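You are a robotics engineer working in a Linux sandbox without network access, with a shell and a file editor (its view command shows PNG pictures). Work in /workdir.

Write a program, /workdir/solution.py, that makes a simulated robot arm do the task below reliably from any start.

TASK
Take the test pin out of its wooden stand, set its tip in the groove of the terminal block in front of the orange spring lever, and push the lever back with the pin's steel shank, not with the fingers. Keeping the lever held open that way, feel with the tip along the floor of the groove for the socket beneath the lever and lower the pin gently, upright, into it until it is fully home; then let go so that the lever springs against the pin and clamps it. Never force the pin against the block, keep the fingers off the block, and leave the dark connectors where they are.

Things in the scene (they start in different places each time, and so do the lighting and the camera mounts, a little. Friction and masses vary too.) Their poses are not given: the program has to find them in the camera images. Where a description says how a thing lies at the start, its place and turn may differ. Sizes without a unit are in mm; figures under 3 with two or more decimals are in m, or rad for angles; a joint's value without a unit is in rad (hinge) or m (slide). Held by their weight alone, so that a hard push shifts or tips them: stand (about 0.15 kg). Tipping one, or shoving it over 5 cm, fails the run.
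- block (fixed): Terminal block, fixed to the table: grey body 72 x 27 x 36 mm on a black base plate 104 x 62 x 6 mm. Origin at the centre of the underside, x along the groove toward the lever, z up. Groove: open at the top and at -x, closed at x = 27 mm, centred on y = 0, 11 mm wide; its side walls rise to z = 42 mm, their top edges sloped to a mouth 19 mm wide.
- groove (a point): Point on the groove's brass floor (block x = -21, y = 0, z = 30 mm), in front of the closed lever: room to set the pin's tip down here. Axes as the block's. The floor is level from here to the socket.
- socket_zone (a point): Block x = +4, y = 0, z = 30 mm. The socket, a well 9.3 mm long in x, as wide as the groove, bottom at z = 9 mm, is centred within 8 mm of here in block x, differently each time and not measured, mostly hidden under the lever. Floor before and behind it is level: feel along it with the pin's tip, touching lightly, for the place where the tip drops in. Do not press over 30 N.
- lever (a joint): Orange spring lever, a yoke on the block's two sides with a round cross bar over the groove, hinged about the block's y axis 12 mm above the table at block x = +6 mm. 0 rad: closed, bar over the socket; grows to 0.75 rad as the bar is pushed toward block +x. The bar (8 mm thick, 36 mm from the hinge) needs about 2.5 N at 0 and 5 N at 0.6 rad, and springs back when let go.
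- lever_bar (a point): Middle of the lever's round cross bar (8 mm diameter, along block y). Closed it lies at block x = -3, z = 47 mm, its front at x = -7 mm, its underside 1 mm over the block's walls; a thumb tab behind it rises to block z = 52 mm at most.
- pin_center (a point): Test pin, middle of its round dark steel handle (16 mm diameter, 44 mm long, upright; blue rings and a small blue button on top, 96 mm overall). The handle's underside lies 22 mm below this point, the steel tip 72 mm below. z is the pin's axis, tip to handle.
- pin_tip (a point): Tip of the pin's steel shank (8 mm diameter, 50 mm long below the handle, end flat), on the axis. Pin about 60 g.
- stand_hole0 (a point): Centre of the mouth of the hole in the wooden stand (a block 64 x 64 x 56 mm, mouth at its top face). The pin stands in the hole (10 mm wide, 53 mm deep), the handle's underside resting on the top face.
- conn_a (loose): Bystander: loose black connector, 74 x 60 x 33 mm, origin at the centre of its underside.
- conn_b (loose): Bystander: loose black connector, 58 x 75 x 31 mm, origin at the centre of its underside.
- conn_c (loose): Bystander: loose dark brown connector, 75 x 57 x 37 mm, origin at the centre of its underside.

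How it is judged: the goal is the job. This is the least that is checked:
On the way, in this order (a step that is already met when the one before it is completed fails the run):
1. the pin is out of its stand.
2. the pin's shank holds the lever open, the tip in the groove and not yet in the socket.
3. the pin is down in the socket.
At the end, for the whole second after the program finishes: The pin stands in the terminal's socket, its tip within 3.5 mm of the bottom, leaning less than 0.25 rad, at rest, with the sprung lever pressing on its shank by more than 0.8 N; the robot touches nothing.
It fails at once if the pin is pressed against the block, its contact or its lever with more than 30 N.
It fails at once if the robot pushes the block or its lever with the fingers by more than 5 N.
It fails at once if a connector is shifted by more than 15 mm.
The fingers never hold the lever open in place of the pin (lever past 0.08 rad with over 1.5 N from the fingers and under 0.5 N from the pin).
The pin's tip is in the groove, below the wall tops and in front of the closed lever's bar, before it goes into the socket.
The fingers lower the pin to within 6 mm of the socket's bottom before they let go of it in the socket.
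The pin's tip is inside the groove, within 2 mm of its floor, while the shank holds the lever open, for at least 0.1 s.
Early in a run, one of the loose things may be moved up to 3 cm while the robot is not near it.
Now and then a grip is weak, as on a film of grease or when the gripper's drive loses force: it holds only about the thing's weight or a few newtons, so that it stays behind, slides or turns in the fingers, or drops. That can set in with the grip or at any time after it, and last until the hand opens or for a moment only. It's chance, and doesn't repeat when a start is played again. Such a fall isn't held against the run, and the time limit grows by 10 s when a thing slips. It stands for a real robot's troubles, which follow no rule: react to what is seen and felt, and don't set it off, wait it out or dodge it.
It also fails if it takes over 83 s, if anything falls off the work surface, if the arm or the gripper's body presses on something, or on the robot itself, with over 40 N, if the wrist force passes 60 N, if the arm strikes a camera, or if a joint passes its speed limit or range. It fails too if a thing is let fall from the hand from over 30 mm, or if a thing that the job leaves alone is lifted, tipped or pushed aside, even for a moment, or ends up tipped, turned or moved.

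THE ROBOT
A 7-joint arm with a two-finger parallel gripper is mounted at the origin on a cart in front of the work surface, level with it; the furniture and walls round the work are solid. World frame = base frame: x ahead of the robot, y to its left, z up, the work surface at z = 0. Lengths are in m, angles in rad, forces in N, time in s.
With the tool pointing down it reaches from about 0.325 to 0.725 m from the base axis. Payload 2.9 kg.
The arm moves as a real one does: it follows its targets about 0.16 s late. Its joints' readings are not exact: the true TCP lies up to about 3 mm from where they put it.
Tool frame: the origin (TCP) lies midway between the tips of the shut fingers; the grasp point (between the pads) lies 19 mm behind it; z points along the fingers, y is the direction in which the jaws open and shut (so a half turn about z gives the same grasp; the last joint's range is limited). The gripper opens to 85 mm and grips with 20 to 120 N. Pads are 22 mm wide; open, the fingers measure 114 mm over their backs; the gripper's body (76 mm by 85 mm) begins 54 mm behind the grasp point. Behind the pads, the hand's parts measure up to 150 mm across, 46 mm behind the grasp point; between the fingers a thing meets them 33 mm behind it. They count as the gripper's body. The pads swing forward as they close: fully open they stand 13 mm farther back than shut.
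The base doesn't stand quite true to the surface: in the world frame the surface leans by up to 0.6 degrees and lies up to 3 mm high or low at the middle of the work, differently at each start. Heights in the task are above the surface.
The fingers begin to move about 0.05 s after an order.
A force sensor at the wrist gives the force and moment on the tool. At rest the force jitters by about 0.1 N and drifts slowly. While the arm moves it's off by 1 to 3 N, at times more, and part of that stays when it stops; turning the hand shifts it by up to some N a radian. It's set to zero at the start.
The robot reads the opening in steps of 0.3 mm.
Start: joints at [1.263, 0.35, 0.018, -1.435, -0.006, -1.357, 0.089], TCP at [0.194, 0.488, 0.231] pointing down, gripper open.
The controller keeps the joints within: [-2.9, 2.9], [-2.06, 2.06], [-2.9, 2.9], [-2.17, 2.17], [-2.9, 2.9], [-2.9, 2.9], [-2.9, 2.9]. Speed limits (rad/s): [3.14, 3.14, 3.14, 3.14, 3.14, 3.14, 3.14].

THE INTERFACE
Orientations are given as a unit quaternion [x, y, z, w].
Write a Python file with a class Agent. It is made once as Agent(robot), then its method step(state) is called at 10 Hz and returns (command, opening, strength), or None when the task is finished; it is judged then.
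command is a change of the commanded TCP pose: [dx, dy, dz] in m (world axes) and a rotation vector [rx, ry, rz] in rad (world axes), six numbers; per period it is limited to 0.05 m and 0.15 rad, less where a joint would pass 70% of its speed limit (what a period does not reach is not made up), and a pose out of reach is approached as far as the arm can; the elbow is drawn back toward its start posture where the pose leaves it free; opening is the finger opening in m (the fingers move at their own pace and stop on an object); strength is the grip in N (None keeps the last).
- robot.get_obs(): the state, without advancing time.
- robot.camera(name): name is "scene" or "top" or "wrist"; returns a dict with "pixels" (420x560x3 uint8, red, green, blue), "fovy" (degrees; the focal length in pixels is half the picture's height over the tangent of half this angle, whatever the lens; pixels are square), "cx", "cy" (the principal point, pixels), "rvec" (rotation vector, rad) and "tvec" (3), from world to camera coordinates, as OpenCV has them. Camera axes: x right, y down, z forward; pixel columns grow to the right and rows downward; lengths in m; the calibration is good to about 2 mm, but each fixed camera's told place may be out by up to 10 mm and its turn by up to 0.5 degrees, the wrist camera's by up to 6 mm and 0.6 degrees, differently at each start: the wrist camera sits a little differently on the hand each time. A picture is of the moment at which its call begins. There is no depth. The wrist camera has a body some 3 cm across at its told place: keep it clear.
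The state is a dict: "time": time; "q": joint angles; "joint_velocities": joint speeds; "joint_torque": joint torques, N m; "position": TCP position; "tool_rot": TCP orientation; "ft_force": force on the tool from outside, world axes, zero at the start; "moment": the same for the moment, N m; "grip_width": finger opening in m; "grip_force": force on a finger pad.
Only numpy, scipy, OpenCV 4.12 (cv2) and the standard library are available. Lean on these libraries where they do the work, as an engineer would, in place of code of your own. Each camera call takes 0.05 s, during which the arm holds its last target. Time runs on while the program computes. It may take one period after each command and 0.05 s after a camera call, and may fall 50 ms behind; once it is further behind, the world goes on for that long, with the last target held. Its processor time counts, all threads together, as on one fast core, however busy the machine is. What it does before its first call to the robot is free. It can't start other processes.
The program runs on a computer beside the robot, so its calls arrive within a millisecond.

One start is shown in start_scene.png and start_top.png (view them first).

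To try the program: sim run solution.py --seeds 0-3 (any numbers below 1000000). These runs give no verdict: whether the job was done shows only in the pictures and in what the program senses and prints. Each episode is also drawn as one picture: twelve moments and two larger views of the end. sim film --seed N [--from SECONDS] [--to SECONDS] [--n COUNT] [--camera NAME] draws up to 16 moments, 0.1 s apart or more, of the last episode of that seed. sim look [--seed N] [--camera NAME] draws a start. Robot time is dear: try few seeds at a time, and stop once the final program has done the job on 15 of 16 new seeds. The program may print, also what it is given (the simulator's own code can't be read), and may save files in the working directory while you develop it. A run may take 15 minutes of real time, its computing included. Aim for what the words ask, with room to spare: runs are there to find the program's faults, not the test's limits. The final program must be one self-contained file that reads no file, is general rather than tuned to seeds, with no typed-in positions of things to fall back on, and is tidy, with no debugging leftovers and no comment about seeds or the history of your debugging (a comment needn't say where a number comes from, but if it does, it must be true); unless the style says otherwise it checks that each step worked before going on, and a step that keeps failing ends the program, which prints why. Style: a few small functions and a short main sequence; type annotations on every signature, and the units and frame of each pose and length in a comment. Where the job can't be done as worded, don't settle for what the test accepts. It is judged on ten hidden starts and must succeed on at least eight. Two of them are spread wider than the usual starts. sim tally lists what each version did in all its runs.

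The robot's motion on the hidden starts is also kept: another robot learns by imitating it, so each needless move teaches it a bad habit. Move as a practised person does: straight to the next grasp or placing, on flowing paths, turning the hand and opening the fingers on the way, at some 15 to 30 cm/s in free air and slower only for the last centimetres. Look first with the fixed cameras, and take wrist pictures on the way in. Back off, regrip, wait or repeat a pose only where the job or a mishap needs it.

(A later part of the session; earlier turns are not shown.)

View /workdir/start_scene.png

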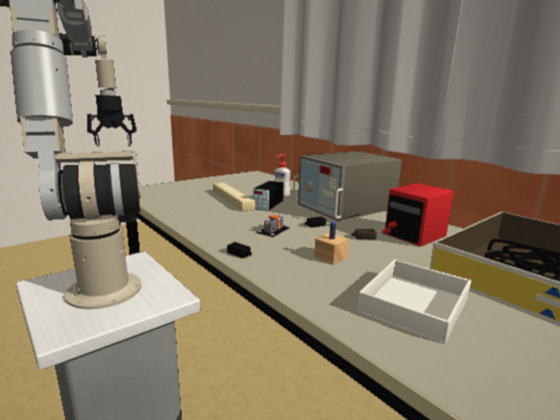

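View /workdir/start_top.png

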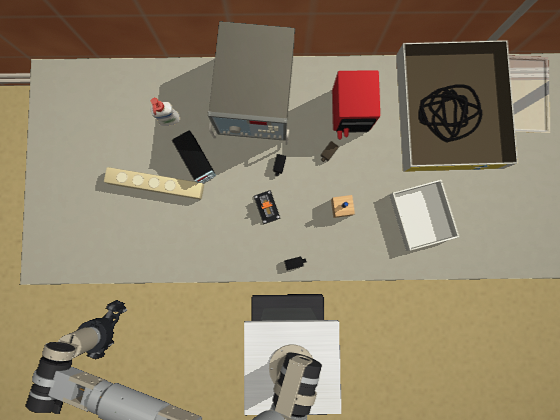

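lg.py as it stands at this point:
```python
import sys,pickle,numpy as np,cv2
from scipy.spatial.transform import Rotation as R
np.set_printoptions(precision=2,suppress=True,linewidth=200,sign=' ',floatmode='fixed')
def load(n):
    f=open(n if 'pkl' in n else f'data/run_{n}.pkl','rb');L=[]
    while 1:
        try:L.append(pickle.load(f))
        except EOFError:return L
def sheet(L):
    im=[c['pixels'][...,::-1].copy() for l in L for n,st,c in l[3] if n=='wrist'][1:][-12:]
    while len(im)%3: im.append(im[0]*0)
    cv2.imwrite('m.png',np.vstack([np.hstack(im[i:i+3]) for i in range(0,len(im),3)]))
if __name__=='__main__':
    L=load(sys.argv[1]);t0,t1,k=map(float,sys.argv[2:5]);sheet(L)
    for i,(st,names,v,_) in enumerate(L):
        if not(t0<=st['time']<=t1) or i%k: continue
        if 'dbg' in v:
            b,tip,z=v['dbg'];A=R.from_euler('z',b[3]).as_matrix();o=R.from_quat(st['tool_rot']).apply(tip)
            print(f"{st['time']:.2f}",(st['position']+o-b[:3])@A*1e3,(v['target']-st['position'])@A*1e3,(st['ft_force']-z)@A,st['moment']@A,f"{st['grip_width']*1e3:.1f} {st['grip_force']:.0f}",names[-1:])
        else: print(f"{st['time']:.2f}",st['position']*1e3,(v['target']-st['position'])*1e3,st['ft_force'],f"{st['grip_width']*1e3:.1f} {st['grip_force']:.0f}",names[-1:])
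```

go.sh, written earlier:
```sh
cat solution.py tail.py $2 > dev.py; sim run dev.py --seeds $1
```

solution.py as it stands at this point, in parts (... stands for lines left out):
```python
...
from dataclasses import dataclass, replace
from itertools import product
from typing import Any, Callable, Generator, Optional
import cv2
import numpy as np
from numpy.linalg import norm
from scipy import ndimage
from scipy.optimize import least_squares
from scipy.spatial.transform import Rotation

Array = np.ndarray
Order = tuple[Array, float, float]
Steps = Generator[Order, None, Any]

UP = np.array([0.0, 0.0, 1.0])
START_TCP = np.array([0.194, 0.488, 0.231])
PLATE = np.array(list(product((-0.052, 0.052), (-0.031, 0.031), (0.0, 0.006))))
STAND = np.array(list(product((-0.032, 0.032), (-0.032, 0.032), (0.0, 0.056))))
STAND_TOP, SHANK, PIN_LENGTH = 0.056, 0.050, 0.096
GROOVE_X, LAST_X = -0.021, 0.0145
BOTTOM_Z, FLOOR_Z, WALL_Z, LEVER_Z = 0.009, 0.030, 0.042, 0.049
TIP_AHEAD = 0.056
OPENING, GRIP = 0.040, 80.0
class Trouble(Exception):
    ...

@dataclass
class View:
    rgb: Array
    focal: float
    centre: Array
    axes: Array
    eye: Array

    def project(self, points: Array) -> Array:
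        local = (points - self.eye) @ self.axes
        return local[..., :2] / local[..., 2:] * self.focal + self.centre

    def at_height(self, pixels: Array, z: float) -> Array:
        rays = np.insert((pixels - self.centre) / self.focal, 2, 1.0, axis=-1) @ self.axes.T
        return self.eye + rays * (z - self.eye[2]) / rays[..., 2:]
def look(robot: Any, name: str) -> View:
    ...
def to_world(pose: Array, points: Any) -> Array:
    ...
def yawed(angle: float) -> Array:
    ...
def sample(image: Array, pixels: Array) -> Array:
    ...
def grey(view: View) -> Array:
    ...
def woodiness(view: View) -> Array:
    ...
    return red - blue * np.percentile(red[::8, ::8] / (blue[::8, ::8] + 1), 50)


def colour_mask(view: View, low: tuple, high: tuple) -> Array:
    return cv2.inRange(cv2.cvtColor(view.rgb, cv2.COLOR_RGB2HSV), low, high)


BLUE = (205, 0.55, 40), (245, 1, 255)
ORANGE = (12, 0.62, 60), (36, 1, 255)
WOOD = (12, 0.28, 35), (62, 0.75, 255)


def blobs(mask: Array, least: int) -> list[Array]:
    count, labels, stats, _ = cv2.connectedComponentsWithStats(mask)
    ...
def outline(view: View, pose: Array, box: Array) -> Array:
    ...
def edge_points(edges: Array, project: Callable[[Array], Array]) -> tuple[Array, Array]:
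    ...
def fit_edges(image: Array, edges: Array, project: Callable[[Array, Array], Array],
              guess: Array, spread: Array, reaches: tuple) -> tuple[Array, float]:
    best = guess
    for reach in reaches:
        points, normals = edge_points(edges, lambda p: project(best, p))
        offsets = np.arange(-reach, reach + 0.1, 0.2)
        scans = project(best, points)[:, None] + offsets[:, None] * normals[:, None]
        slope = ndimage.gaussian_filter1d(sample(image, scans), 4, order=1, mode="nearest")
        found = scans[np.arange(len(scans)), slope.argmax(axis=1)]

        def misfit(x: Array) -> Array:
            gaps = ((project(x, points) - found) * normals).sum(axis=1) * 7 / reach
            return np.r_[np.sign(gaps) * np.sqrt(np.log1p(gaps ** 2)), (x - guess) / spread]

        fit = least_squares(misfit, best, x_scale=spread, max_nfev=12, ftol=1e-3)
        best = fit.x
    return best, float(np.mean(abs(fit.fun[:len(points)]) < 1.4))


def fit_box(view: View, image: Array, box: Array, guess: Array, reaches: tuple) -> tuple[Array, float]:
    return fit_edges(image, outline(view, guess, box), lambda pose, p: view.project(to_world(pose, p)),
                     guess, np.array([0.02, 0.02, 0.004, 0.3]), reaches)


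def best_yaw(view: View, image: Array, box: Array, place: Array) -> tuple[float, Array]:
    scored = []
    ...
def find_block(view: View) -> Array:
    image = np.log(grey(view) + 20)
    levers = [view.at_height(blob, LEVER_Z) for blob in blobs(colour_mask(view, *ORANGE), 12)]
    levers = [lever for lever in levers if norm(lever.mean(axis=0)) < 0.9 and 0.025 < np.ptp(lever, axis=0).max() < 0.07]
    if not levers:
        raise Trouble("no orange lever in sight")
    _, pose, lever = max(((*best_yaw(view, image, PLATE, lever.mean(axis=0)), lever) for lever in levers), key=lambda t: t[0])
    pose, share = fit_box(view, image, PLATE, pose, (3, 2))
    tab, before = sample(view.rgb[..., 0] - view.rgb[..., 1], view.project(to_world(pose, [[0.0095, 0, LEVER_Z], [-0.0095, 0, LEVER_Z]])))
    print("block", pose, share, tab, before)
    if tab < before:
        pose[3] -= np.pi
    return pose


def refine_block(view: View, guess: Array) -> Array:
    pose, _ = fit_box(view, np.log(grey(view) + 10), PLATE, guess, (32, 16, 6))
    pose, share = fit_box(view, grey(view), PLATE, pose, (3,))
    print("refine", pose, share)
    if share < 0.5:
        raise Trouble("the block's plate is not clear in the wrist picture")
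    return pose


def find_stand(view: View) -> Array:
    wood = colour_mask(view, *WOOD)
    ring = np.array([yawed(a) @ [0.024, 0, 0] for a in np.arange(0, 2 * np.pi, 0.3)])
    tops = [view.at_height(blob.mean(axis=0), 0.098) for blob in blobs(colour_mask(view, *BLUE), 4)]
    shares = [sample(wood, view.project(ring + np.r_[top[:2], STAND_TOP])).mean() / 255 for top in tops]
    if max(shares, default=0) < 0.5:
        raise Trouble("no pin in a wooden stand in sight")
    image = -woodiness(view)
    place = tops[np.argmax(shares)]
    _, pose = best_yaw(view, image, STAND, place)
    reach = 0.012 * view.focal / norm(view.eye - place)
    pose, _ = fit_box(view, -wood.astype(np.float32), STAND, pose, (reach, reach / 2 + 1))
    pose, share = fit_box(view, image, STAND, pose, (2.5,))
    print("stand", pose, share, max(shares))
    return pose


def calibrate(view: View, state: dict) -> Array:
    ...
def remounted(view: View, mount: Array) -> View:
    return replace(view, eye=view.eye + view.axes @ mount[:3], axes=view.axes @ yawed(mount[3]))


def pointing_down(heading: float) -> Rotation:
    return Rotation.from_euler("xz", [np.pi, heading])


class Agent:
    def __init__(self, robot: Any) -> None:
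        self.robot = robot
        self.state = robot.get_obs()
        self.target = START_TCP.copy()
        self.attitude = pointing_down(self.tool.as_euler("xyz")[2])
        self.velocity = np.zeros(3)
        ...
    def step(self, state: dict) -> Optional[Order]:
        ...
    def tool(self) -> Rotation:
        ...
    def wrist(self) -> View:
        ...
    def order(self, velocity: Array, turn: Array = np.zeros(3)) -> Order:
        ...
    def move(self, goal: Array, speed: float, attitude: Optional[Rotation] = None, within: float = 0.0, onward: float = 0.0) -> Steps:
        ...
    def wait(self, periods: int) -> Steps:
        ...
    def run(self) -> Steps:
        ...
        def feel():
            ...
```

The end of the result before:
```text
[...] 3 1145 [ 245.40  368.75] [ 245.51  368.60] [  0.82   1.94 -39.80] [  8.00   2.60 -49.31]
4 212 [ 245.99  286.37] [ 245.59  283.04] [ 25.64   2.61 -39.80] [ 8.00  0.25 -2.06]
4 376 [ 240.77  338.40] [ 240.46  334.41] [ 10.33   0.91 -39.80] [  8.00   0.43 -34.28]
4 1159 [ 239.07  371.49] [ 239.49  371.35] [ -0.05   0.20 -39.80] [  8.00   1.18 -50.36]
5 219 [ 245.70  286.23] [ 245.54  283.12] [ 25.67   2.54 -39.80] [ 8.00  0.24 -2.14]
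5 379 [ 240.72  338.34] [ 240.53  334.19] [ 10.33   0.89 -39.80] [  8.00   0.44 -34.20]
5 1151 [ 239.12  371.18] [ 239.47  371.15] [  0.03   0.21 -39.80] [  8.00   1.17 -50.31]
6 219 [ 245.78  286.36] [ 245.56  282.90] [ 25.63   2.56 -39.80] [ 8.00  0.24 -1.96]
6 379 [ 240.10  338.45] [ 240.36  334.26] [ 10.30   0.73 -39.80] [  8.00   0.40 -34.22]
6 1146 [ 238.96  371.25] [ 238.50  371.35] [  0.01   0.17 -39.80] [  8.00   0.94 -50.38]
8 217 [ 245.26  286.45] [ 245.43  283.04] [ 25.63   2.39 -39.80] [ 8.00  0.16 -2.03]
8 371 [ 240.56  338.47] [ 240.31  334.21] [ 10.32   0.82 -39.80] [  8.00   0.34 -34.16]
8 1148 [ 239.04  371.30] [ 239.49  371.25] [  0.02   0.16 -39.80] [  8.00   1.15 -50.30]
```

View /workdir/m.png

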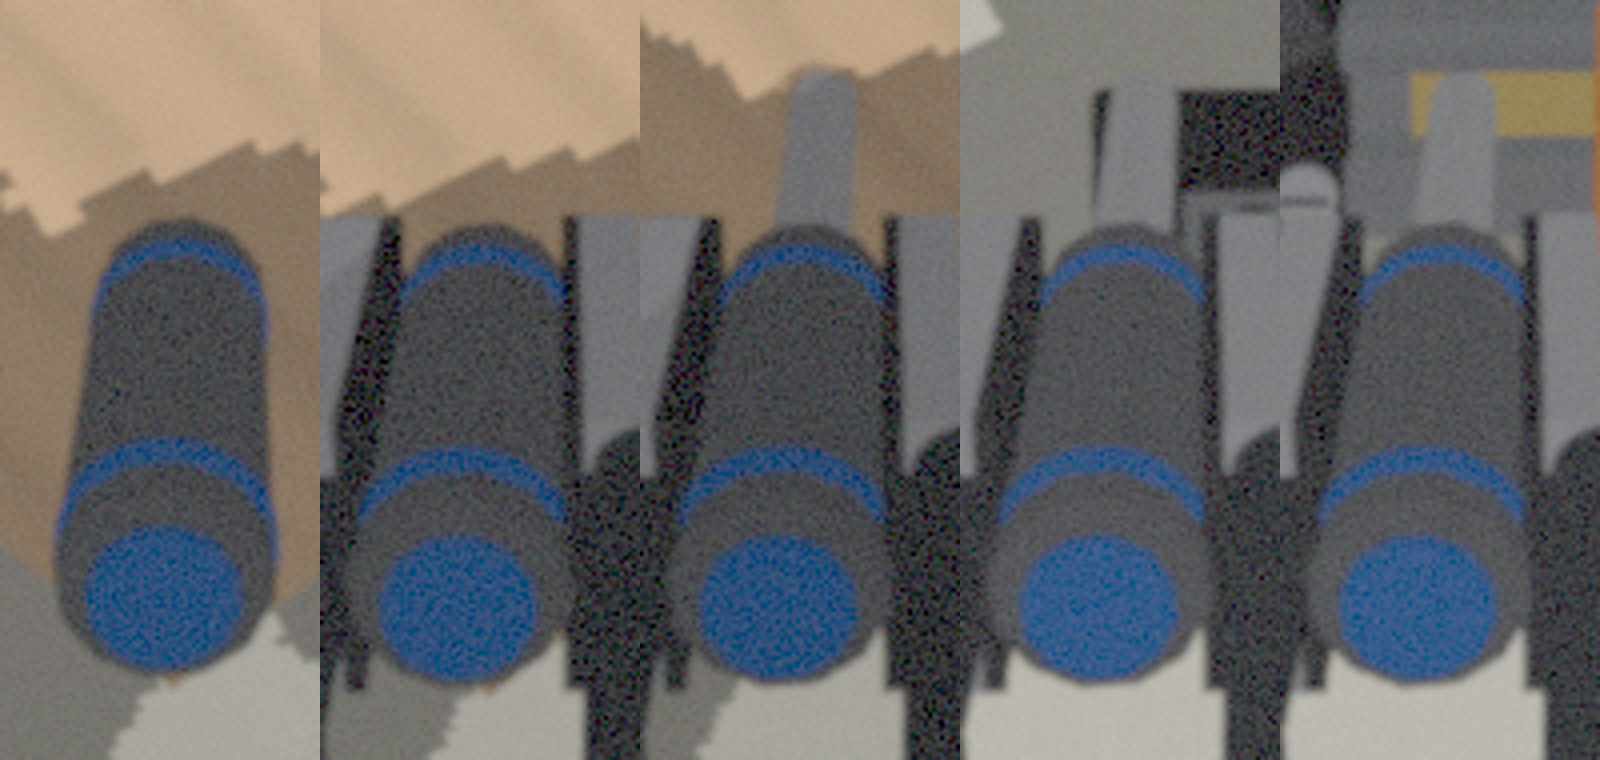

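```bash
cd /workdir; python3 - <<'E'
s=open('solution.py').read()
s=s[:s.index("class Agent:")]
s=s.replace("START_TCP = np.array([0.194, 0.488, 0.231])","START_TCP = np.array([0.1942, 0.4877, 0.2313])\nPERIOD, LAG = 0.1, 0.16")
s=s.replace("[[0.0095, 0, LEVER_Z], [-0.0095, 0, LEVER_Z]]","[[0.0095, 0.007, LEVER_Z], [-0.0095, 0.007, LEVER_Z]]")
s=s.replace("BLUE = (205, 0.55, 40)","BLUE = (205, 0.5, 30)")
s=s.replace('''guess: Array, reaches: tuple) -> tuple[Array, float]:
    return fit_edges''','''guess: Array, reaches: tuple, height_spread: float = 1e-4) -> tuple[Array, float]:
    return fit_edges''').replace("[0.02, 0.02, 0.004, 0.3]","[0.02, 0.02, height_spread, 0.1]")
s=s.replace("PLATE, pose, (3,))","PLATE, pose, (6, 3), 0.01)").replace("(32, 16, 6))","(30, 14))").replace("STAND, pose, (2.5,))","STAND, pose, (reach / 4 + 1, 2.5), 0.01 if reach > 8 else 1e-4)")
s=s.replace('''        found = scans[np.arange(len(scans)), slope.argmax(axis=1)]
''','''        found = scans[np.arange(len(scans)), slope.argmax(axis=1)]
        seen = np.isfinite(slope).all(axis=1)
        points, normals, found = points[seen], normals[seen], found[seen]
''')
s=s.replace('''    pose, _ = fit_box(view, np.log(grey(view) + 10), PLATE, guess, (30, 14))
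    pose, share = fit_box(view, grey(view),''','''    image = grey(view)
    image[view.hand_row:] = np.nan
    pose, _ = fit_box(view, np.log(image + 10), PLATE, guess, (30, 14))
    pose, share = fit_box(view, image,''').replace("    eye: Array\n","    eye: Array\n    hand_row: int = 10 ** 6\n")
s=s.replace("    image = -woodiness(view)\n","    image = -woodiness(view)\n    image[view.hand_row:] = np.nan\n")
s+='''
def pin_marks(view: View) -> Array:
    lane = np.zeros(view.rgb.shape[:2], np.uint8)
    corners = np.array(list(product((-0.02, 0.025), (-0.008, 0.008), (-0.055, 0.03))))
    cv2.fillConvexPoly(lane, cv2.convexHull(view.project(corners).astype(np.int32)), 255)
    marks = sorted(blobs(colour_mask(view, *BLUE) & lane, 60), key=lambda blob: blob[:, 1].mean())
    return np.array([blob[abs(blob[:, 0] - blob[:, 0].mean()) < 6, 1].mean() for blob in marks])


class Arm:
    def __init__(self, robot: Any) -> None:
        self.robot = robot
        self.state = robot.get_obs()
        self.target = START_TCP.copy()
        self.attitude = pointing_down(self.tool.as_euler("xyz")[2])
        self.velocity = np.zeros(3)
        self.opening = self.state["grip_width"]
        view = look(robot, "wrist")
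        view = remounted(view, calibrate(view, self.state))
        self.camera = replace(view, axes=self.tool.inv().as_matrix() @ view.axes, eye=self.tool.inv().apply(view.eye - self.state["position"]))
        self.excess = np.zeros(3)

    @property
    def tool(self) -> Rotation:
        return Rotation.from_quat(self.state["tool_rot"])

    def wrist(self) -> View:
        self.state = self.robot.get_obs()
        view = look(self.robot, "wrist")
        print(round(self.state["time"], 2), "marks", pin_marks(replace(self.camera, rgb=view.rgb)), self.tool.inv().apply(view.eye - self.state["position"]))
        return replace(view, axes=self.tool.as_matrix() @ self.camera.axes, eye=self.state["position"] + self.tool.apply(self.camera.eye),
                       hand_row=int(self.camera.project(np.array([0.012, 0, 0]))[1]))

    def order(self, velocity: Array, turn: Array = np.zeros(3)) -> Order:
        self.velocity = velocity
        self.target = self.target + velocity * 0.1
        self.attitude = Rotation.from_rotvec(turn) * self.attitude
        return np.r_[velocity * 0.1, turn], self.opening, GRIP

    def move(self, goal: Array, speed: float, attitude: Optional[Rotation] = None, within: float = 0.0, onward: float = 0.0) -> Steps:
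        while (distance := norm(goal - self.target)) > max(within, 1e-4):
            pace = min(speed, np.sqrt(0.7 * distance + onward ** 2), distance / 0.1)
            change = (goal - self.target) / distance * pace - self.velocity
            velocity = self.velocity + change * min(1, 0.08 / (norm(change) + 1e-9))
            turn = np.zeros(3) if attitude is None else (attitude * self.attitude.inv()).as_rotvec()
            turn *= min(1, norm(velocity) * 0.1 / (distance - within), 0.13 / (norm(turn) + 1e-9))
            yield self.order(velocity, turn)

    def wait(self, periods: int) -> Steps:
        for _ in range(periods):
            yield self.order(np.zeros(3))

    def run(self) -> Steps:
        top = look(self.robot, "top")
        block, stand = find_block(top), find_stand(top)
        down = pointing_down(block[3] + np.pi / 2)
        self.opening = OPENING
        yield from self.move(stand[:3] + 0.16 * UP, 0.28, down, within=0.06, onward=0.05)
        stand = find_stand(self.wrist())
        yield from self.move(stand[:3] + 0.135 * UP, 0.2, down, within=0.012, onward=0.05)
        yield from self.move(stand[:3] + 0.105 * UP, 0.10, down, within=0.01, onward=0.1)
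        stand = find_stand(self.wrist())
        yield from self.move(stand[:3] + 0.062 * UP, 0.10, down)
        yield from self.wait(2)
        self.opening = 0
        yield from self.wait(4)
        tip = self.tool.inv().apply(stand[:3] + 0.006 * UP - self.state["position"])
        print("tip", tip)
        tip[1] = 0
        self.wrist()
        yield from self.move(self.target + 0.006 * UP, 0.03)
        yield from self.move(self.target + 0.074 * UP, 0.12, within=0.018, onward=0.1)
        self.wrist()
        off = down.apply(tip)
        yield from self.move(to_world(block, [GROOVE_X, 0, 0.085]) - off, 0.25, within=0.02, onward=0.03)
        block = refine_block(self.wrist(), block)
        down = pointing_down(block[3] + np.pi / 2)
        yield from self.move(to_world(block, [GROOVE_X, 0, 0.068]) - off, 0.15, down, within=0.006, onward=0.03)
        yield from self.move(to_world(block, [GROOVE_X, 0, 0.052]) - off, 0.05, down, within=0.004, onward=0.02)
        block = refine_block(self.wrist(), block)
        yield from self.move(to_world(block, [GROOVE_X, 0, 0.045]) - off, 0.025, within=0.002)
        axes = yawed(block[3])
        zero = self.state["ft_force"].copy()
        self.dbg = block, tip, zero

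        def feel():
            return (self.state["position"] + self.tool.apply(tip) - block[:3]) @ axes, (self.state["ft_force"] - zero) @ axes

        def comply(feed, low, high):
            f = feel()[1]
            excess = f - np.clip(f, low, high)
            give = 4e-5 * (excess - self.excess) / PERIOD + 6e-5 * excess
            self.excess = excess
            return self.order(axes @ (feed + give * [2, 2, 1]))
        for _ in range(80):
            p, f = feel()
            if f[2] > 2:
                break
            yield comply(-UP * (0.012 if p[2] > 0.039 else 0.003), [-2, -2, -99], [2, 2, 99])
        yield self.order(UP * 0.003 * (LAG + 0.04) / PERIOD)
        hist = []
        for _ in range(150):
            p, f = feel()
            hist.append(p[2])
            if p[0] > LAST_X or norm(f) > 22 or f[0] < -11 or (p[0] > -0.007 and p[2] < np.median(hist[-12:]) - 0.0006):
                break
            yield comply([0.007 if p[0] < -0.009 else 0.004, 0, -0.0015 if f[2] < 1.5 else 0], [-99, -2, 6], [99, 2, 6])
        self.wrist()
        yield self.order(axes @ [-0.007, 0, -0.005])
        for _ in range(80):
            p, f = feel()
            if f[2] > 6:
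                break
            yield comply(-UP * (0.012 if p[2] > np.median(hist) - 0.016 else 0.003), [-6, -2, -99], [-1, 2, 99])
        yield self.order(UP * 0.003 * (LAG + 0.04) / PERIOD)
        self.wrist()
        self.opening = OPENING
        yield from self.wait(3)
        yield from self.move(self.target + 0.07 * UP, 0.15)
        self.wrist()


class Agent(Arm):
    def __init__(self, robot: Any) -> None:
        super().__init__(robot)
        self.steps = self.run()

    def step(self, state: dict) -> Optional[Order]:
        self.state = state
        try:
            return next(self.steps, None)
        except Trouble as why:
            print(f"Stopped: {why}")
            return None
'''
open('solution.py','w').write(s)
E
sh go.sh 1 | tee out.txt; python3 lg.py $(grep -o 'data/run.*pkl' out.txt) 6 30 1
```

View /workdir/m.png

```text
seed 1: ran (22.15 s)
  peaks (forces smoothed over 0.04 s; joint_speed as a share of its limit): {'wrist_N': 13.99, 'joint_speed': 0.31}
  printed:
    numpy/_core/fromnumeric.py:3860: RuntimeWarning: Mean of empty slice.
      return _methods._mean(a, axis=axis, dtype=dtype,
    numpy/_core/_methods.py:144: RuntimeWarning: invalid value encountered in scalar divide
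      ret = ret.dtype.type(ret / rcount)
    mount [ 0.0039 -0.0048  0.0003  0.0055] 1.0 [0.0045 0.0039 0.0016]
    data/run_88391673.pkl
    block [ 0.6264  0.1595 -0.      0.4539] 0.9791666666666666 96.2869 -0.40828
    stand [ 0.6462 -0.0975 -0.      1.4542] 0.9736842105263158 1.0
    2.7 marks [] [ 0.0705  0.0105 -0.1424]
    stand [ 0.6526 -0.1057 -0.     -0.0829] nan 0.5238095238095238
    3.45 marks [273.5809] [ 0.0704  0.0105 -0.1424]
    stand [ 0.6546 -0.1082 -0.0034 -0.1191] 0.9897959183673469 0.9034547152194211
    tip [0.0014 0.0009 0.056 ]
    4.7 marks [273.2692 321.3421 357.5   ] [ 0.0704  0.0105 -0.1424]
    5.45 marks [273.1852 321.1842 357.4586] [ 0.0705  0.0105 -0.1424]
    6.7 marks [273.1509 321.1467 357.4582] [ 0.0705  0.0105 -0.1424]
    refine [ 0.6344  0.1495 -0.0071  0.4404] 0.9917355371900827
    7.35 marks [273.3137 321.3973 357.4582] [ 0.0705  0.0105 -0.1424]
    refine [ 0.6342  0.1489 -0.0071  0.4432] 0.9754098360655737
    16.5 marks [273.4423 321.493  357.4584] [ 0.0705  0.0105 -0.1424]
    19.85 marks [273.2885 321.6081 357.6675] [ 0.0705  0.0105 -0.1424]
    20.8 marks [234.1389 260.6538 282.415 ] [ 0.0704  0.0105 -0.1424]
seed 1 drawn, picture: /workdir/pics/film_11_1.png
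1 run
6.00 [645.49 -52.67 141.34] [-12.00  61.42  -0.97] [-0.58 -0.74 -0.20] 14.3 78 ['move']
6.10 [641.30 -28.62 142.05] [-12.25  61.97  -1.57] [ 0.13  0.53 -0.62] 14.3 78 ['move']
6.20 [636.99  -4.04 142.41] [-12.40  62.00  -1.82] [-0.15  0.96 -0.29] 14.3 78 ['move']
6.30 [ 632.53   20.73  142.59] [-12.39  61.83  -1.89] [ 0.65  0.17 -1.11] 14.3 78 ['move']
6.40 [ 628.03   45.60  142.70] [-11.80  58.56  -1.90] [ 0.38  1.20 -0.15] 14.3 78 ['move']
6.50 [ 623.44   70.61  142.73] [-10.43  51.38  -1.85] [ 0.58 -0.32 -1.06] 14.3 78 ['move']
6.60 [ 618.89   95.22  142.80] [-8.41 40.73 -1.85] [ 0.22  0.32 -1.16] 14.3 78 ['move']
6.70 [ 614.43  119.02  142.89] [-4.11 25.72 -7.49] [-0.94  0.52 -0.13] 14.3 78 ['move']
6.85 [ 611.16  135.83  142.27] [  1.08  10.70 -15.71] [ 0.13  0.93 -1.12] 14.3 78 ['move']
6.95 [ 611.29  141.93  141.56] [  3.89  -1.05 -22.54] [-0.35  0.89  0.51] 14.3 78 ['move']
7.05 [ 612.30  144.80  135.00] [  3.10  -4.36 -20.96] [ 0.63  0.78 -0.88] 14.3 78 ['move']
7.15 [ 613.60  144.14  126.07] [  2.02  -4.13 -17.00] [ 0.15  1.13 -0.70] 14.3 78 ['move']
7.25 [ 614.47  143.30  118.70] [  1.38  -3.72 -14.61] [ 0.19  0.08 -0.87] 14.3 78 ['move']
7.35 [ 615.02  142.59  112.61] [  0.84  -3.24 -11.01] [-0.21 -0.07 -0.43] 14.3 78 ['move']
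7.50 [ 615.40  141.21  105.88] [ 0.47 -2.10 -6.77] [ 0.16  0.24 -0.32] 14.3 78 ['move']
7.60 [ 615.71  140.27  103.16] [ 0.17 -1.40 -6.54] [ 0.31  0.35 -0.66] 14.3 78 ['move']
7.70 [ 615.76  139.73  100.52] [ 0.12 -1.10 -6.38] [ 0.43  0.07 -0.46] 14.3 78 ['move']
7.80 [-20.71   0.70  49.11] [-0.24 -0.66 -5.06] [ 0.00  0.00  0.00] [-0.00 -0.00 -0.02] 14.3 78 ['run']
7.90 [-20.89   0.40  46.69] [-0.07 -0.37 -3.83] [ 0.09 -0.03 -0.59] [-0.01  0.00 -0.01] 14.3 78 ['run']
8.00 [-20.93   0.27  44.94] [-0.03 -0.24 -3.28] [ 0.21 -0.04 -0.30] [-0.01 -0.01 -0.02] 14.3 78 ['run']
8.10 [-20.94   0.21  43.59] [-0.02 -0.18 -3.13] [ 0.06  0.05 -0.29] [ 0.00 -0.00 -0.01] 14.3 78 ['run']
8.20 [-20.94  -0.07  42.34] [-0.02  0.07 -3.08] [ 0.46  0.21 -0.57] [ 0.01 -0.02 -0.01] 14.3 78 ['run']
8.30 [-20.94   0.00  41.11] [-0.03 -0.00 -3.06] [ 0.03  0.27 -0.26] [ 0.01 -0.01  0.01] 14.3 78 ['run']
8.40 [-20.98  -0.15  39.90] [ 0.02  0.15 -3.05] [ 0.23  0.07 -0.38] [ 0.01  0.00 -0.01] 14.3 78 ['run']
8.50 [-21.05  -0.37  38.71] [ 0.08  0.36 -2.16] [ 0.20  0.01 -0.52] [-0.02  0.01  0.00] 14.3 78 ['run']
8.60 [-21.05  -0.33  37.58] [ 0.08  0.32 -1.32] [ 0.03  0.36 -0.70] [-0.00 -0.02 -0.01] 14.3 78 ['run']
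8.70 [-21.02  -0.26  36.92] [ 0.05  0.26 -0.96] [-0.01  0.15 -0.58] [ 0.02 -0.01  0.00] 14.3 78 ['run']
8.80 [-21.04  -0.24  36.47] [ 0.07  0.24 -0.82] [ 0.02  0.18 -0.63] [ 0.01 -0.02 -0.00] 14.3 78 ['run']
8.90 [-21.03  -0.26  36.14] [ 0.06  0.26 -0.78] [-0.03  0.14 -0.43] [-0.01 -0.00  0.01] 14.3 78 ['run']
9.00 [-21.01  -0.22  35.83] [ 0.04  0.22 -0.77] [-0.02  0.12 -0.49] [ 0.01 -0.00 -0.01] 14.3 78 ['run']
9.10 [-21.00  -0.21  35.53] [ 0.04  0.21 -0.77] [-0.02  0.12 -0.57] [ 0.01 -0.02 -0.01] 14.3 78 ['run']
9.20 [-21.02  -0.21  35.20] [ 0.06  0.22 -0.75] [ 0.12  0.07 -0.43] [ 0.01 -0.01  0.01] 14.3 78 ['run']
9.30 [-21.01  -0.21  34.92] [ 0.05  0.22 -0.76] [ 0.24  0.26 -0.45] [ 0.00 -0.01  0.01] 14.3 78 ['run']
9.40 [-21.13  -0.56  34.63] [ 0.16  0.55 -0.77] [ 0.02  0.09 -0.62] [-0.01 -0.01  0.00] 14.3 78 ['run']
9.50 [-21.10  -0.52  34.33] [ 0.13  0.51 -0.77] [ 0.14  0.10 -0.59] [-0.01 -0.01 -0.00] 14.3 78 ['run']
9.60 [-21.11  -0.48  34.03] [ 0.14  0.47 -0.77] [ 0.11  0.18  0.36] [-0.02  0.02 -0.00] 14.3 78 ['run']
9.70 [-21.10  -0.48  34.00] [ 0.14  0.47 -1.04] [-0.20  0.24  1.39] [ 0.03  0.08 -0.01] 14.3 78 ['run']
9.80 [-21.06  -0.52  33.94] [ 0.10  0.51 -0.38] [-0.73  0.30  3.24] [ 0.05  0.18  0.00] 14.3 78 ['run']
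9.90 [-21.00  -0.55  33.93] [ 0.76  0.53 -0.45] [-1.18  0.41  4.33] [ 0.08  0.25 -0.01] 14.3 78 ['run']
10.00 [-20.95  -0.59  33.93] [ 1.41  0.58 -0.47] [-0.95  0.41  4.20] [ 0.06  0.24  0.02] 14.3 78 ['run']
10.10 [-20.97  -0.65  33.83] [ 2.12  0.62 -0.15] [-1.59  0.74  9.14] [ 0.17  0.41 -0.01] 14.3 79 ['run']
10.20 [-20.94  -0.69  33.75] [ 2.78  0.67  0.13] [-1.93  0.82 13.20] [ 0.22  0.52 -0.01] 14.3 79 ['run']
10.30 [-20.56  -0.79  33.75] [ 3.11  0.76  0.20] [-2.65  0.62 13.71] [ 0.23  0.77  0.01] 14.3 79 ['run']
10.40 [-20.20  -0.88  33.74] [ 3.42  0.86  0.24] [-2.87  0.90 13.29] [ 0.20  0.78 -0.00] 14.3 79 ['run']
10.50 [-19.62  -1.03  33.74] [ 3.53  1.01  0.26] [-2.29  0.70 12.86] [ 0.18  0.71 -0.02] 14.3 79 ['run']
10.60 [-18.99  -1.29  33.76] [ 3.60  1.25  0.25] [-2.63  0.99 12.31] [ 0.22  0.66 -0.02] 14.3 79 ['run']
10.70 [-18.42  -1.55  33.75] [ 3.72  1.49  0.30] [-2.79  1.04 12.23] [ 0.23  0.68 -0.02] 14.3 79 ['run']
10.80 [-17.81  -1.72  33.75] [ 3.81  1.66  0.32] [-2.81  1.16 11.99] [ 0.24  0.66 -0.01] 14.3 79 ['run']
10.90 [-17.52  -1.84  33.73] [ 4.17  1.78  0.40] [-2.96  1.37 12.46] [ 0.34  0.85 -0.00] 14.3 79 ['run']
11.00 [-16.74  -1.81  33.73] [ 4.10  1.75  0.42] [-2.56  0.95 11.85] [ 0.27  0.78 -0.01] 14.3 79 ['run']
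11.10 [-16.12  -1.82  33.73] [ 4.17  1.74  0.45] [-3.16  1.14 11.97] [ 0.26  0.80 -0.01] 14.3 79 ['run']
11.20 [-15.39  -1.80  33.70] [ 4.14  1.73  0.51] [-2.86  1.04 11.66] [ 0.26  0.73 -0.00] 14.3 79 ['run']
11.30 [-14.67  -1.78  33.72] [ 4.12  1.71  0.51] [-2.75  1.08 11.45] [ 0.25  0.77 -0.00] 14.3 79 ['run']
11.40 [-13.93  -1.73  33.74] [ 4.08  1.65  0.51] [-2.43  0.82 11.31] [ 0.21  0.75 -0.02] 14.3 79 ['run']
11.50 [-13.26  -1.78  33.72] [ 4.11  1.69  0.56] [-2.76  0.64 11.14] [ 0.19  0.76 -0.02] 14.3 79 ['run']
11.60 [-12.52  -1.74  33.69] [ 4.06  1.65  0.61] [-2.62  0.83 10.99] [ 0.18  0.71 -0.01] 14.3 79 ['run']
11.70 [-11.80  -1.74  33.72] [ 4.05  1.65  0.59] [-2.60  0.65 10.55] [ 0.18  0.68 -0.00] 14.3 79 ['run']
11.80 [-11.13  -1.70  33.71] [ 4.08  1.61  0.63] [-2.64  0.70 10.59] [ 0.16  0.67 -0.01] 14.3 79 ['run']
11.90 [-10.41  -1.66  33.68] [ 4.05  1.57  0.70] [-2.58  0.60 10.69] [ 0.16  0.72 -0.00] 14.3 79 ['run']
12.00 [-10.20  -1.72  33.71] [ 4.48  1.63  0.71] [-3.82  0.35 11.23] [ 0.18  0.98 -0.01] 14.3 79 ['run']
12.10 [-10.08  -1.74  33.68] [ 4.99  1.65  0.82] [-4.85  0.74 11.95] [ 0.20  1.25  0.00] 14.3 79 ['run']
12.20 [-9.91 -1.72 33.68] [ 5.44  1.62  0.88] [-5.77  0.95 12.58] [ 0.22  1.45 -0.02] 14.3 79 ['run']
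12.30 [-9.35 -1.73 33.66] [ 5.56  1.64  0.95] [-5.97  0.94 12.74] [ 0.24  1.48 -0.04] 14.3 79 ['run']
12.40 [-8.72 -1.75 33.67] [ 5.32  1.66  0.96] [-6.01  0.74 12.53] [ 0.23  1.48  0.00] 14.3 79 ['run']
12.50 [-8.12 -1.71 33.63] [ 5.11  1.63  1.04] [-5.98  1.08 12.54] [ 0.25  1.47 -0.01] 14.3 79 ['run']
12.60 [-7.61 -1.76 33.68] [ 5.00  1.67  1.03] [-6.01  1.08 12.46] [ 0.26  1.49 -0.00] 14.3 79 ['run']
12.70 [-7.20 -1.71 33.67] [ 4.98  1.63  1.09] [-6.06  1.17 12.49] [ 0.24  1.49 -0.00] 14.3 79 ['run']
12.80 [-6.80 -1.72 33.64] [ 4.98  1.64  1.14] [-6.02  1.13 12.07] [ 0.25  1.50 -0.00] 14.3 79 ['run']
12.90 [-6.42 -1.73 33.68] [ 5.00  1.65  1.12] [-5.81  1.17 12.04] [ 0.25  1.48 -0.01] 14.3 79 ['run']
13.00 [-6.04 -1.73 33.67] [ 5.02  1.65  1.16] [-5.96  0.87 11.88] [ 0.25  1.48  0.01] 14.3 79 ['run']
13.10 [-5.67 -1.72 33.65] [ 5.04  1.64  1.22] [-6.19  1.12 11.88] [ 0.25  1.46 -0.01] 14.3 79 ['run']
13.20 [-5.29 -1.72 33.66] [ 5.05  1.64  1.24] [-6.15  1.02 11.71] [ 0.25  1.47 -0.00] 14.3 79 ['run']
13.30 [-4.89 -1.71 33.65] [ 5.06  1.64  1.27] [-5.93  1.22 11.57] [ 0.24  1.44 -0.01] 14.3 79 ['run']
13.40 [-4.54 -1.71 33.64] [ 5.09  1.63  1.31] [-5.91  0.96 11.42] [ 0.25  1.46  0.01] 14.3 79 ['run']
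13.50 [-4.15 -1.70 33.65] [ 5.11  1.63  1.34] [-6.04  1.13 11.37] [ 0.24  1.45 -0.02] 14.3 79 ['run']
13.60 [-3.81 -1.71 33.63] [ 5.16  1.64  1.38] [-5.88  0.99 11.24] [ 0.24  1.48  0.00] 14.3 79 ['run']
13.70 [-3.42 -1.69 33.63] [ 5.17  1.62  1.40] [-6.19  1.04 10.97] [ 0.25  1.47 -0.01] 14.3 79 ['run']
13.80 [-3.03 -1.74 33.62] [ 5.17  1.66  1.43] [-5.74  1.01 10.79] [ 0.26  1.48 -0.01] 14.3 79 ['run']
13.90 [-2.63 -1.70 33.68] [ 5.17  1.63  1.39] [-5.88  1.20 10.75] [ 0.24  1.47 -0.01] 14.3 79 ['run']
14.00 [-2.27 -1.71 33.63] [ 5.21  1.64  1.47] [-5.92  1.11 10.65] [ 0.24  1.46 -0.02] 14.3 79 ['run']
14.10 [-1.93 -1.72 33.60] [ 5.26  1.66  1.53] [-6.02  1.31 10.76] [ 0.25  1.50 -0.00] 14.3 79 ['run']
14.20 [-1.52 -1.72 33.62] [ 5.25  1.65  1.54] [-5.75  1.17 10.69] [ 0.26  1.49 -0.01] 14.3 79 ['run']
14.30 [-1.12 -1.64 33.61] [ 5.24  1.58  1.57] [-5.96  1.16 10.53] [ 0.25  1.49 -0.00] 14.3 79 ['run']
14.40 [-0.76 -1.66 33.64] [ 5.28  1.60  1.57] [-6.20  1.21 10.51] [ 0.25  1.49 -0.00] 14.3 79 ['run']
14.50 [-0.37 -1.70 33.62] [ 5.29  1.64  1.59] [-6.27  1.41 10.09] [ 0.25  1.47  0.00] 14.3 79 ['run']
14.60 [-0.03 -1.65 33.62] [ 5.35  1.59  1.62] [-6.05  1.24 10.10] [ 0.23  1.50 -0.01] 14.3 79 ['run']
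14.70 [ 0.39 -1.67 33.63] [ 5.32  1.61  1.64] [-5.95  1.16 10.19] [ 0.24  1.51  0.00] 14.3 79 ['run']
14.80 [ 0.76 -1.70 33.61] [ 5.35  1.64  1.68] [-6.07  1.18 10.03] [ 0.24  1.48 -0.02] 14.3 79 ['run']
14.90 [ 1.11 -1.69 33.58] [ 5.40  1.64  1.73] [-6.16  1.24  9.99] [ 0.23  1.49 -0.02] 14.3 79 ['run']
15.00 [ 1.53 -1.66 33.60] [ 5.38  1.60  1.74] [-6.16  1.02 10.02] [ 0.25  1.48 -0.00] 14.3 79 ['run']
15.10 [ 1.86 -1.69 33.59] [ 5.43  1.63  1.77] [-6.45  0.90  9.99] [ 0.24  1.50 -0.03] 14.3 79 ['run']
15.20 [ 2.24 -1.67 33.58] [ 5.45  1.62  1.79] [-6.26  0.96  9.68] [ 0.25  1.52 -0.02] 14.3 79 ['run']
15.30 [ 2.64 -1.67 33.56] [ 5.46  1.62  1.82] [-6.19  1.25  9.42] [ 0.24  1.52 -0.02] 14.3 79 ['run']
15.40 [ 3.01 -1.63 33.55] [ 5.48  1.58  1.86] [-6.16  1.03  9.72] [ 0.25  1.55 -0.03] 14.3 79 ['run']
15.50 [ 3.32 -1.67 33.54] [ 5.56  1.62  1.88] [-6.25  0.93  9.48] [ 0.26  1.54  0.01] 14.3 79 ['run']
15.60 [ 3.73 -1.64 33.51] [ 5.55  1.60  1.93] [-6.38  0.97  9.38] [ 0.25  1.52 -0.02] 14.3 79 ['run']
15.70 [ 4.08 -1.65 33.46] [ 5.58  1.60  1.98] [-6.40  0.87  9.13] [ 0.24  1.54  0.00] 14.3 79 ['run']
15.80 [ 4.48 -1.64 33.47] [ 5.59  1.60  1.99] [-6.33  1.07  8.98] [ 0.24  1.53 -0.03] 14.3 79 ['run']
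15.90 [ 4.84 -1.60 33.43] [ 5.62  1.57  2.04] [-6.39  1.11  8.90] [ 0.25  1.54 -0.01] 14.3 79 ['run']
16.00 [ 5.27 -1.60 33.41] [ 5.59  1.56  2.07] [-6.37  0.92  8.75] [ 0.24  1.52 -0.01] 14.3 79 ['run']
16.10 [ 5.56 -1.60 33.36] [ 5.69  1.57  2.14] [-6.57  1.00  8.80] [ 0.23  1.54 -0.01] 14.3 79 ['run']
16.20 [ 5.95 -1.61 33.29] [ 5.70  1.58  2.22] [-6.61  1.14  8.51] [ 0.24  1.53 -0.01] 14.3 79 ['run']
16.30 [ 6.29 -1.66 33.21] [ 5.75  1.62  2.29] [-6.24  1.20  8.06] [ 0.23  1.48 -0.00] 14.3 79 ['run']
16.40 [ 6.72 -1.57 33.05] [ 5.73  1.56  2.43] [-6.08  0.89  7.42] [ 0.22  1.44 -0.00] 14.3 79 ['run']
16.50 [ 7.11 -1.53 32.44] [ 4.62  1.53  2.54] [-3.47  0.43  1.05] [ 0.09  0.75  0.00] 14.3 78 ['run']
16.65 [ 7.87 -1.58 31.58] [ 3.87  1.70  2.15] [-5.00  1.12 -2.09] [ 0.24  1.15 -0.00] 14.3 78 ['run']
16.75 [ 8.51 -1.62 31.99] [ 3.31  1.76  0.54] [-5.16  1.46 -1.52] [ 0.30  1.15 -0.01] 14.3 78 ['run']
16.85 [ 8.61 -1.61 32.01] [ 3.21  1.70 -0.68] [-5.12  1.08 -1.62] [ 0.23  1.16  0.00] 14.3 78 ['run']
16.95 [ 8.62 -1.63 32.00] [ 3.20  1.71 -1.87] [-5.43  1.17 -0.28] [ 0.27  1.17 -0.01] 14.3 78 ['run']
17.05 [ 9.08 -1.66 31.70] [ 2.77  1.72 -2.77] [-6.10  1.31  1.69] [ 0.31  1.41  0.00] 14.3 78 ['run']
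17.15 [ 9.18 -1.71 31.02] [ 2.59  1.78 -3.29] [-6.96  1.60  1.74] [ 0.35  1.67 -0.00] 14.3 78 ['run']
17.25 [ 9.30 -1.66 30.31] [ 2.33  1.73 -3.78] [-8.22  1.72  1.99] [ 0.38  1.94 -0.00] 14.3 79 ['run']
17.35 [ 9.40 -1.64 29.58] [ 2.09  1.72 -4.25] [-9.41  1.71  2.11] [ 0.40  2.24 -0.00] 14.3 79 ['run']
17.45 [ 9.52 -1.71 28.96] [ 1.82  1.82 -4.83] [-10.62   2.20   2.90] [ 0.48  2.56 -0.01] 14.3 79 ['run']
17.55 [ 9.49 -1.74 27.92] [ 1.80  1.84 -4.99] [-10.60   2.09   2.59] [ 0.48  2.56 -0.02] 14.3 79 ['run']
17.65 [ 9.46 -1.74 26.69] [ 1.78  1.84 -4.96] [-10.79   2.06   2.68] [ 0.49  2.54 -0.01] 14.3 79 ['run']
17.75 [ 9.42 -1.71 25.48] [ 1.79  1.83 -4.95] [-10.49   2.18   2.88] [ 0.46  2.52 -0.01] 14.3 79 ['run']
17.85 [ 9.40 -1.70 24.28] [ 1.79  1.83 -4.95] [-10.21   2.21   2.91] [ 0.49  2.51 -0.01] 14.3 79 ['run']
17.95 [ 9.33 -1.68 23.06] [ 1.77  1.83 -4.93] [-10.55   2.20   2.70] [ 0.47  2.50 -0.01] 14.3 79 ['run']
18.05 [ 9.31 -1.66 21.82] [ 1.74  1.82 -4.89] [-10.49   2.23   2.80] [ 0.47  2.50 -0.01] 14.3 79 ['run']
18.15 [ 9.26 -1.66 20.61] [ 1.74  1.81 -4.88] [-10.52   1.97   2.77] [ 0.46  2.49 -0.01] 14.3 79 ['run']
18.25 [ 9.26 -1.68 19.43] [ 1.69  1.83 -4.89] [-10.53   1.75   3.11] [ 0.48  2.48  0.00] 14.3 79 ['run']
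18.35 [ 9.25 -1.63 18.19] [ 1.65  1.79 -4.86] [-10.53   1.86   3.02] [ 0.45  2.46 -0.01] 14.3 79 ['run']
18.45 [ 9.21 -1.64 16.99] [ 1.61  1.82 -3.96] [-10.90   2.17   2.96] [ 0.46  2.47 -0.01] 14.3 79 ['run']
18.55 [ 9.19 -1.65 15.84] [ 1.59  1.84 -3.11] [-10.73   2.07   2.82] [ 0.46  2.41  0.00] 14.3 79 ['run']
18.65 [ 9.16 -1.65 15.15] [ 1.59  1.84 -2.71] [-10.51   1.95   2.56] [ 0.44  2.41  0.00] 14.3 79 ['run']
18.75 [ 9.14 -1.62 14.73] [ 1.56  1.80 -2.60] [-10.49   1.78   2.77] [ 0.46  2.40 -0.01] 14.3 79 ['run']
18.85 [ 9.15 -1.62 14.38] [ 1.52  1.81 -2.55] [-10.23   1.84   2.57] [ 0.44  2.39 -0.01] 14.3 79 ['run']
18.95 [ 9.14 -1.60 14.05] [ 1.48  1.79 -2.52] [-10.32   1.70   2.51] [ 0.44  2.39  0.01] 14.3 79 ['run']
19.05 [ 9.16 -1.62 13.76] [ 1.41  1.82 -2.53] [-10.35   1.79   2.63] [ 0.45  2.36 -0.01] 14.3 79 ['run']
19.15 [ 9.13 -1.62 13.49] [ 1.38  1.81 -2.56] [-10.48   1.54   2.48] [ 0.44  2.35  0.00] 14.3 79 ['run']
19.25 [ 9.10 -1.61 13.16] [ 1.38  1.80 -2.53] [-10.30   1.49   2.70] [ 0.43  2.34 -0.00] 14.3 79 ['run']
19.35 [ 9.08 -1.57 12.84] [ 1.36  1.77 -2.51] [-10.17   1.70   2.35] [ 0.44  2.34 -0.02] 14.3 79 ['run']
19.45 [ 9.07 -1.61 12.64] [ 1.32  1.80 -2.61] [-10.31   1.76   3.31] [ 0.51  2.34  0.01] 14.3 79 ['run']
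19.55 [ 9.09 -1.66 12.64] [ 1.23  1.84 -2.91] [-10.53   2.04   4.40] [ 0.52  2.43 -0.01] 14.3 79 ['run']
19.65 [ 9.10 -1.65 12.60] [ 1.15  1.82 -3.17] [-10.82   2.10   5.67] [ 0.55  2.49 -0.01] 14.3 79 ['run']
19.75 [ 9.12 -1.66 12.60] [ 1.14  1.83 -2.57] [-11.23   2.14   7.01] [ 0.56  2.56 -0.01] 14.3 79 ['run']
19.85 [ 9.12 -1.67 12.59] [ 1.14  1.83 -2.56] [-11.34   2.16   7.82] [ 0.56  2.57 -0.01] 14.3 79 ['wait']
20.00 [12.70 -2.28 12.54] [-1.92  2.36 -2.51] [ 0.86 -0.12  0.98] [ 0.00  0.29 -0.01] 20.2 2 ['wait']
20.10 [13.83 -2.57 12.23] [-2.87  2.64 -2.20] [-0.60 -0.09 -1.38] [-0.03  0.12 -0.00] 35.0 1 ['wait']
20.20 [13.23 -1.75 11.76] [-2.35  1.80  6.27] [-0.79  0.21  0.85] [-0.02  0.15 -0.00] 40.1 0 ['move']
20.30 [12.86 -1.20 11.45] [-2.04  1.23 21.57] [-0.80 -0.22 -0.02] [-0.04  0.13 -0.00] 40.1 0 ['move']
20.40 [ 9.36 -0.02 11.55] [  0.91   0.11  36.48] [ 0.26  0.05 -1.13] [-0.00 -0.03 -0.01] 40.1 0 ['move']
20.50 [  6.70   0.22  20.00] [ 3.16 -0.16 43.00] [ 0.26  0.21 -1.04] [ 0.00 -0.00  0.00] 40.1 0 ['move']
20.60 [ 8.69 -0.47 36.82] [  1.48   0.42  37.09] [-0.58 -0.40 -0.29] [-0.03 -0.02  0.01] 40.1 0 ['move']
20.70 [ 10.07   0.30  53.03] [ 0.31 -0.35 27.00] [ 0.73 -0.17  0.84] [-0.01 -0.01  0.00] 40.1 0 ['move']
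20.80 [ 10.92   1.69  66.11] [-0.42 -1.72 13.92] [-0.04 -0.40  0.31] [-0.01 -0.01 -0.01] 40.1 0 ['run']
```

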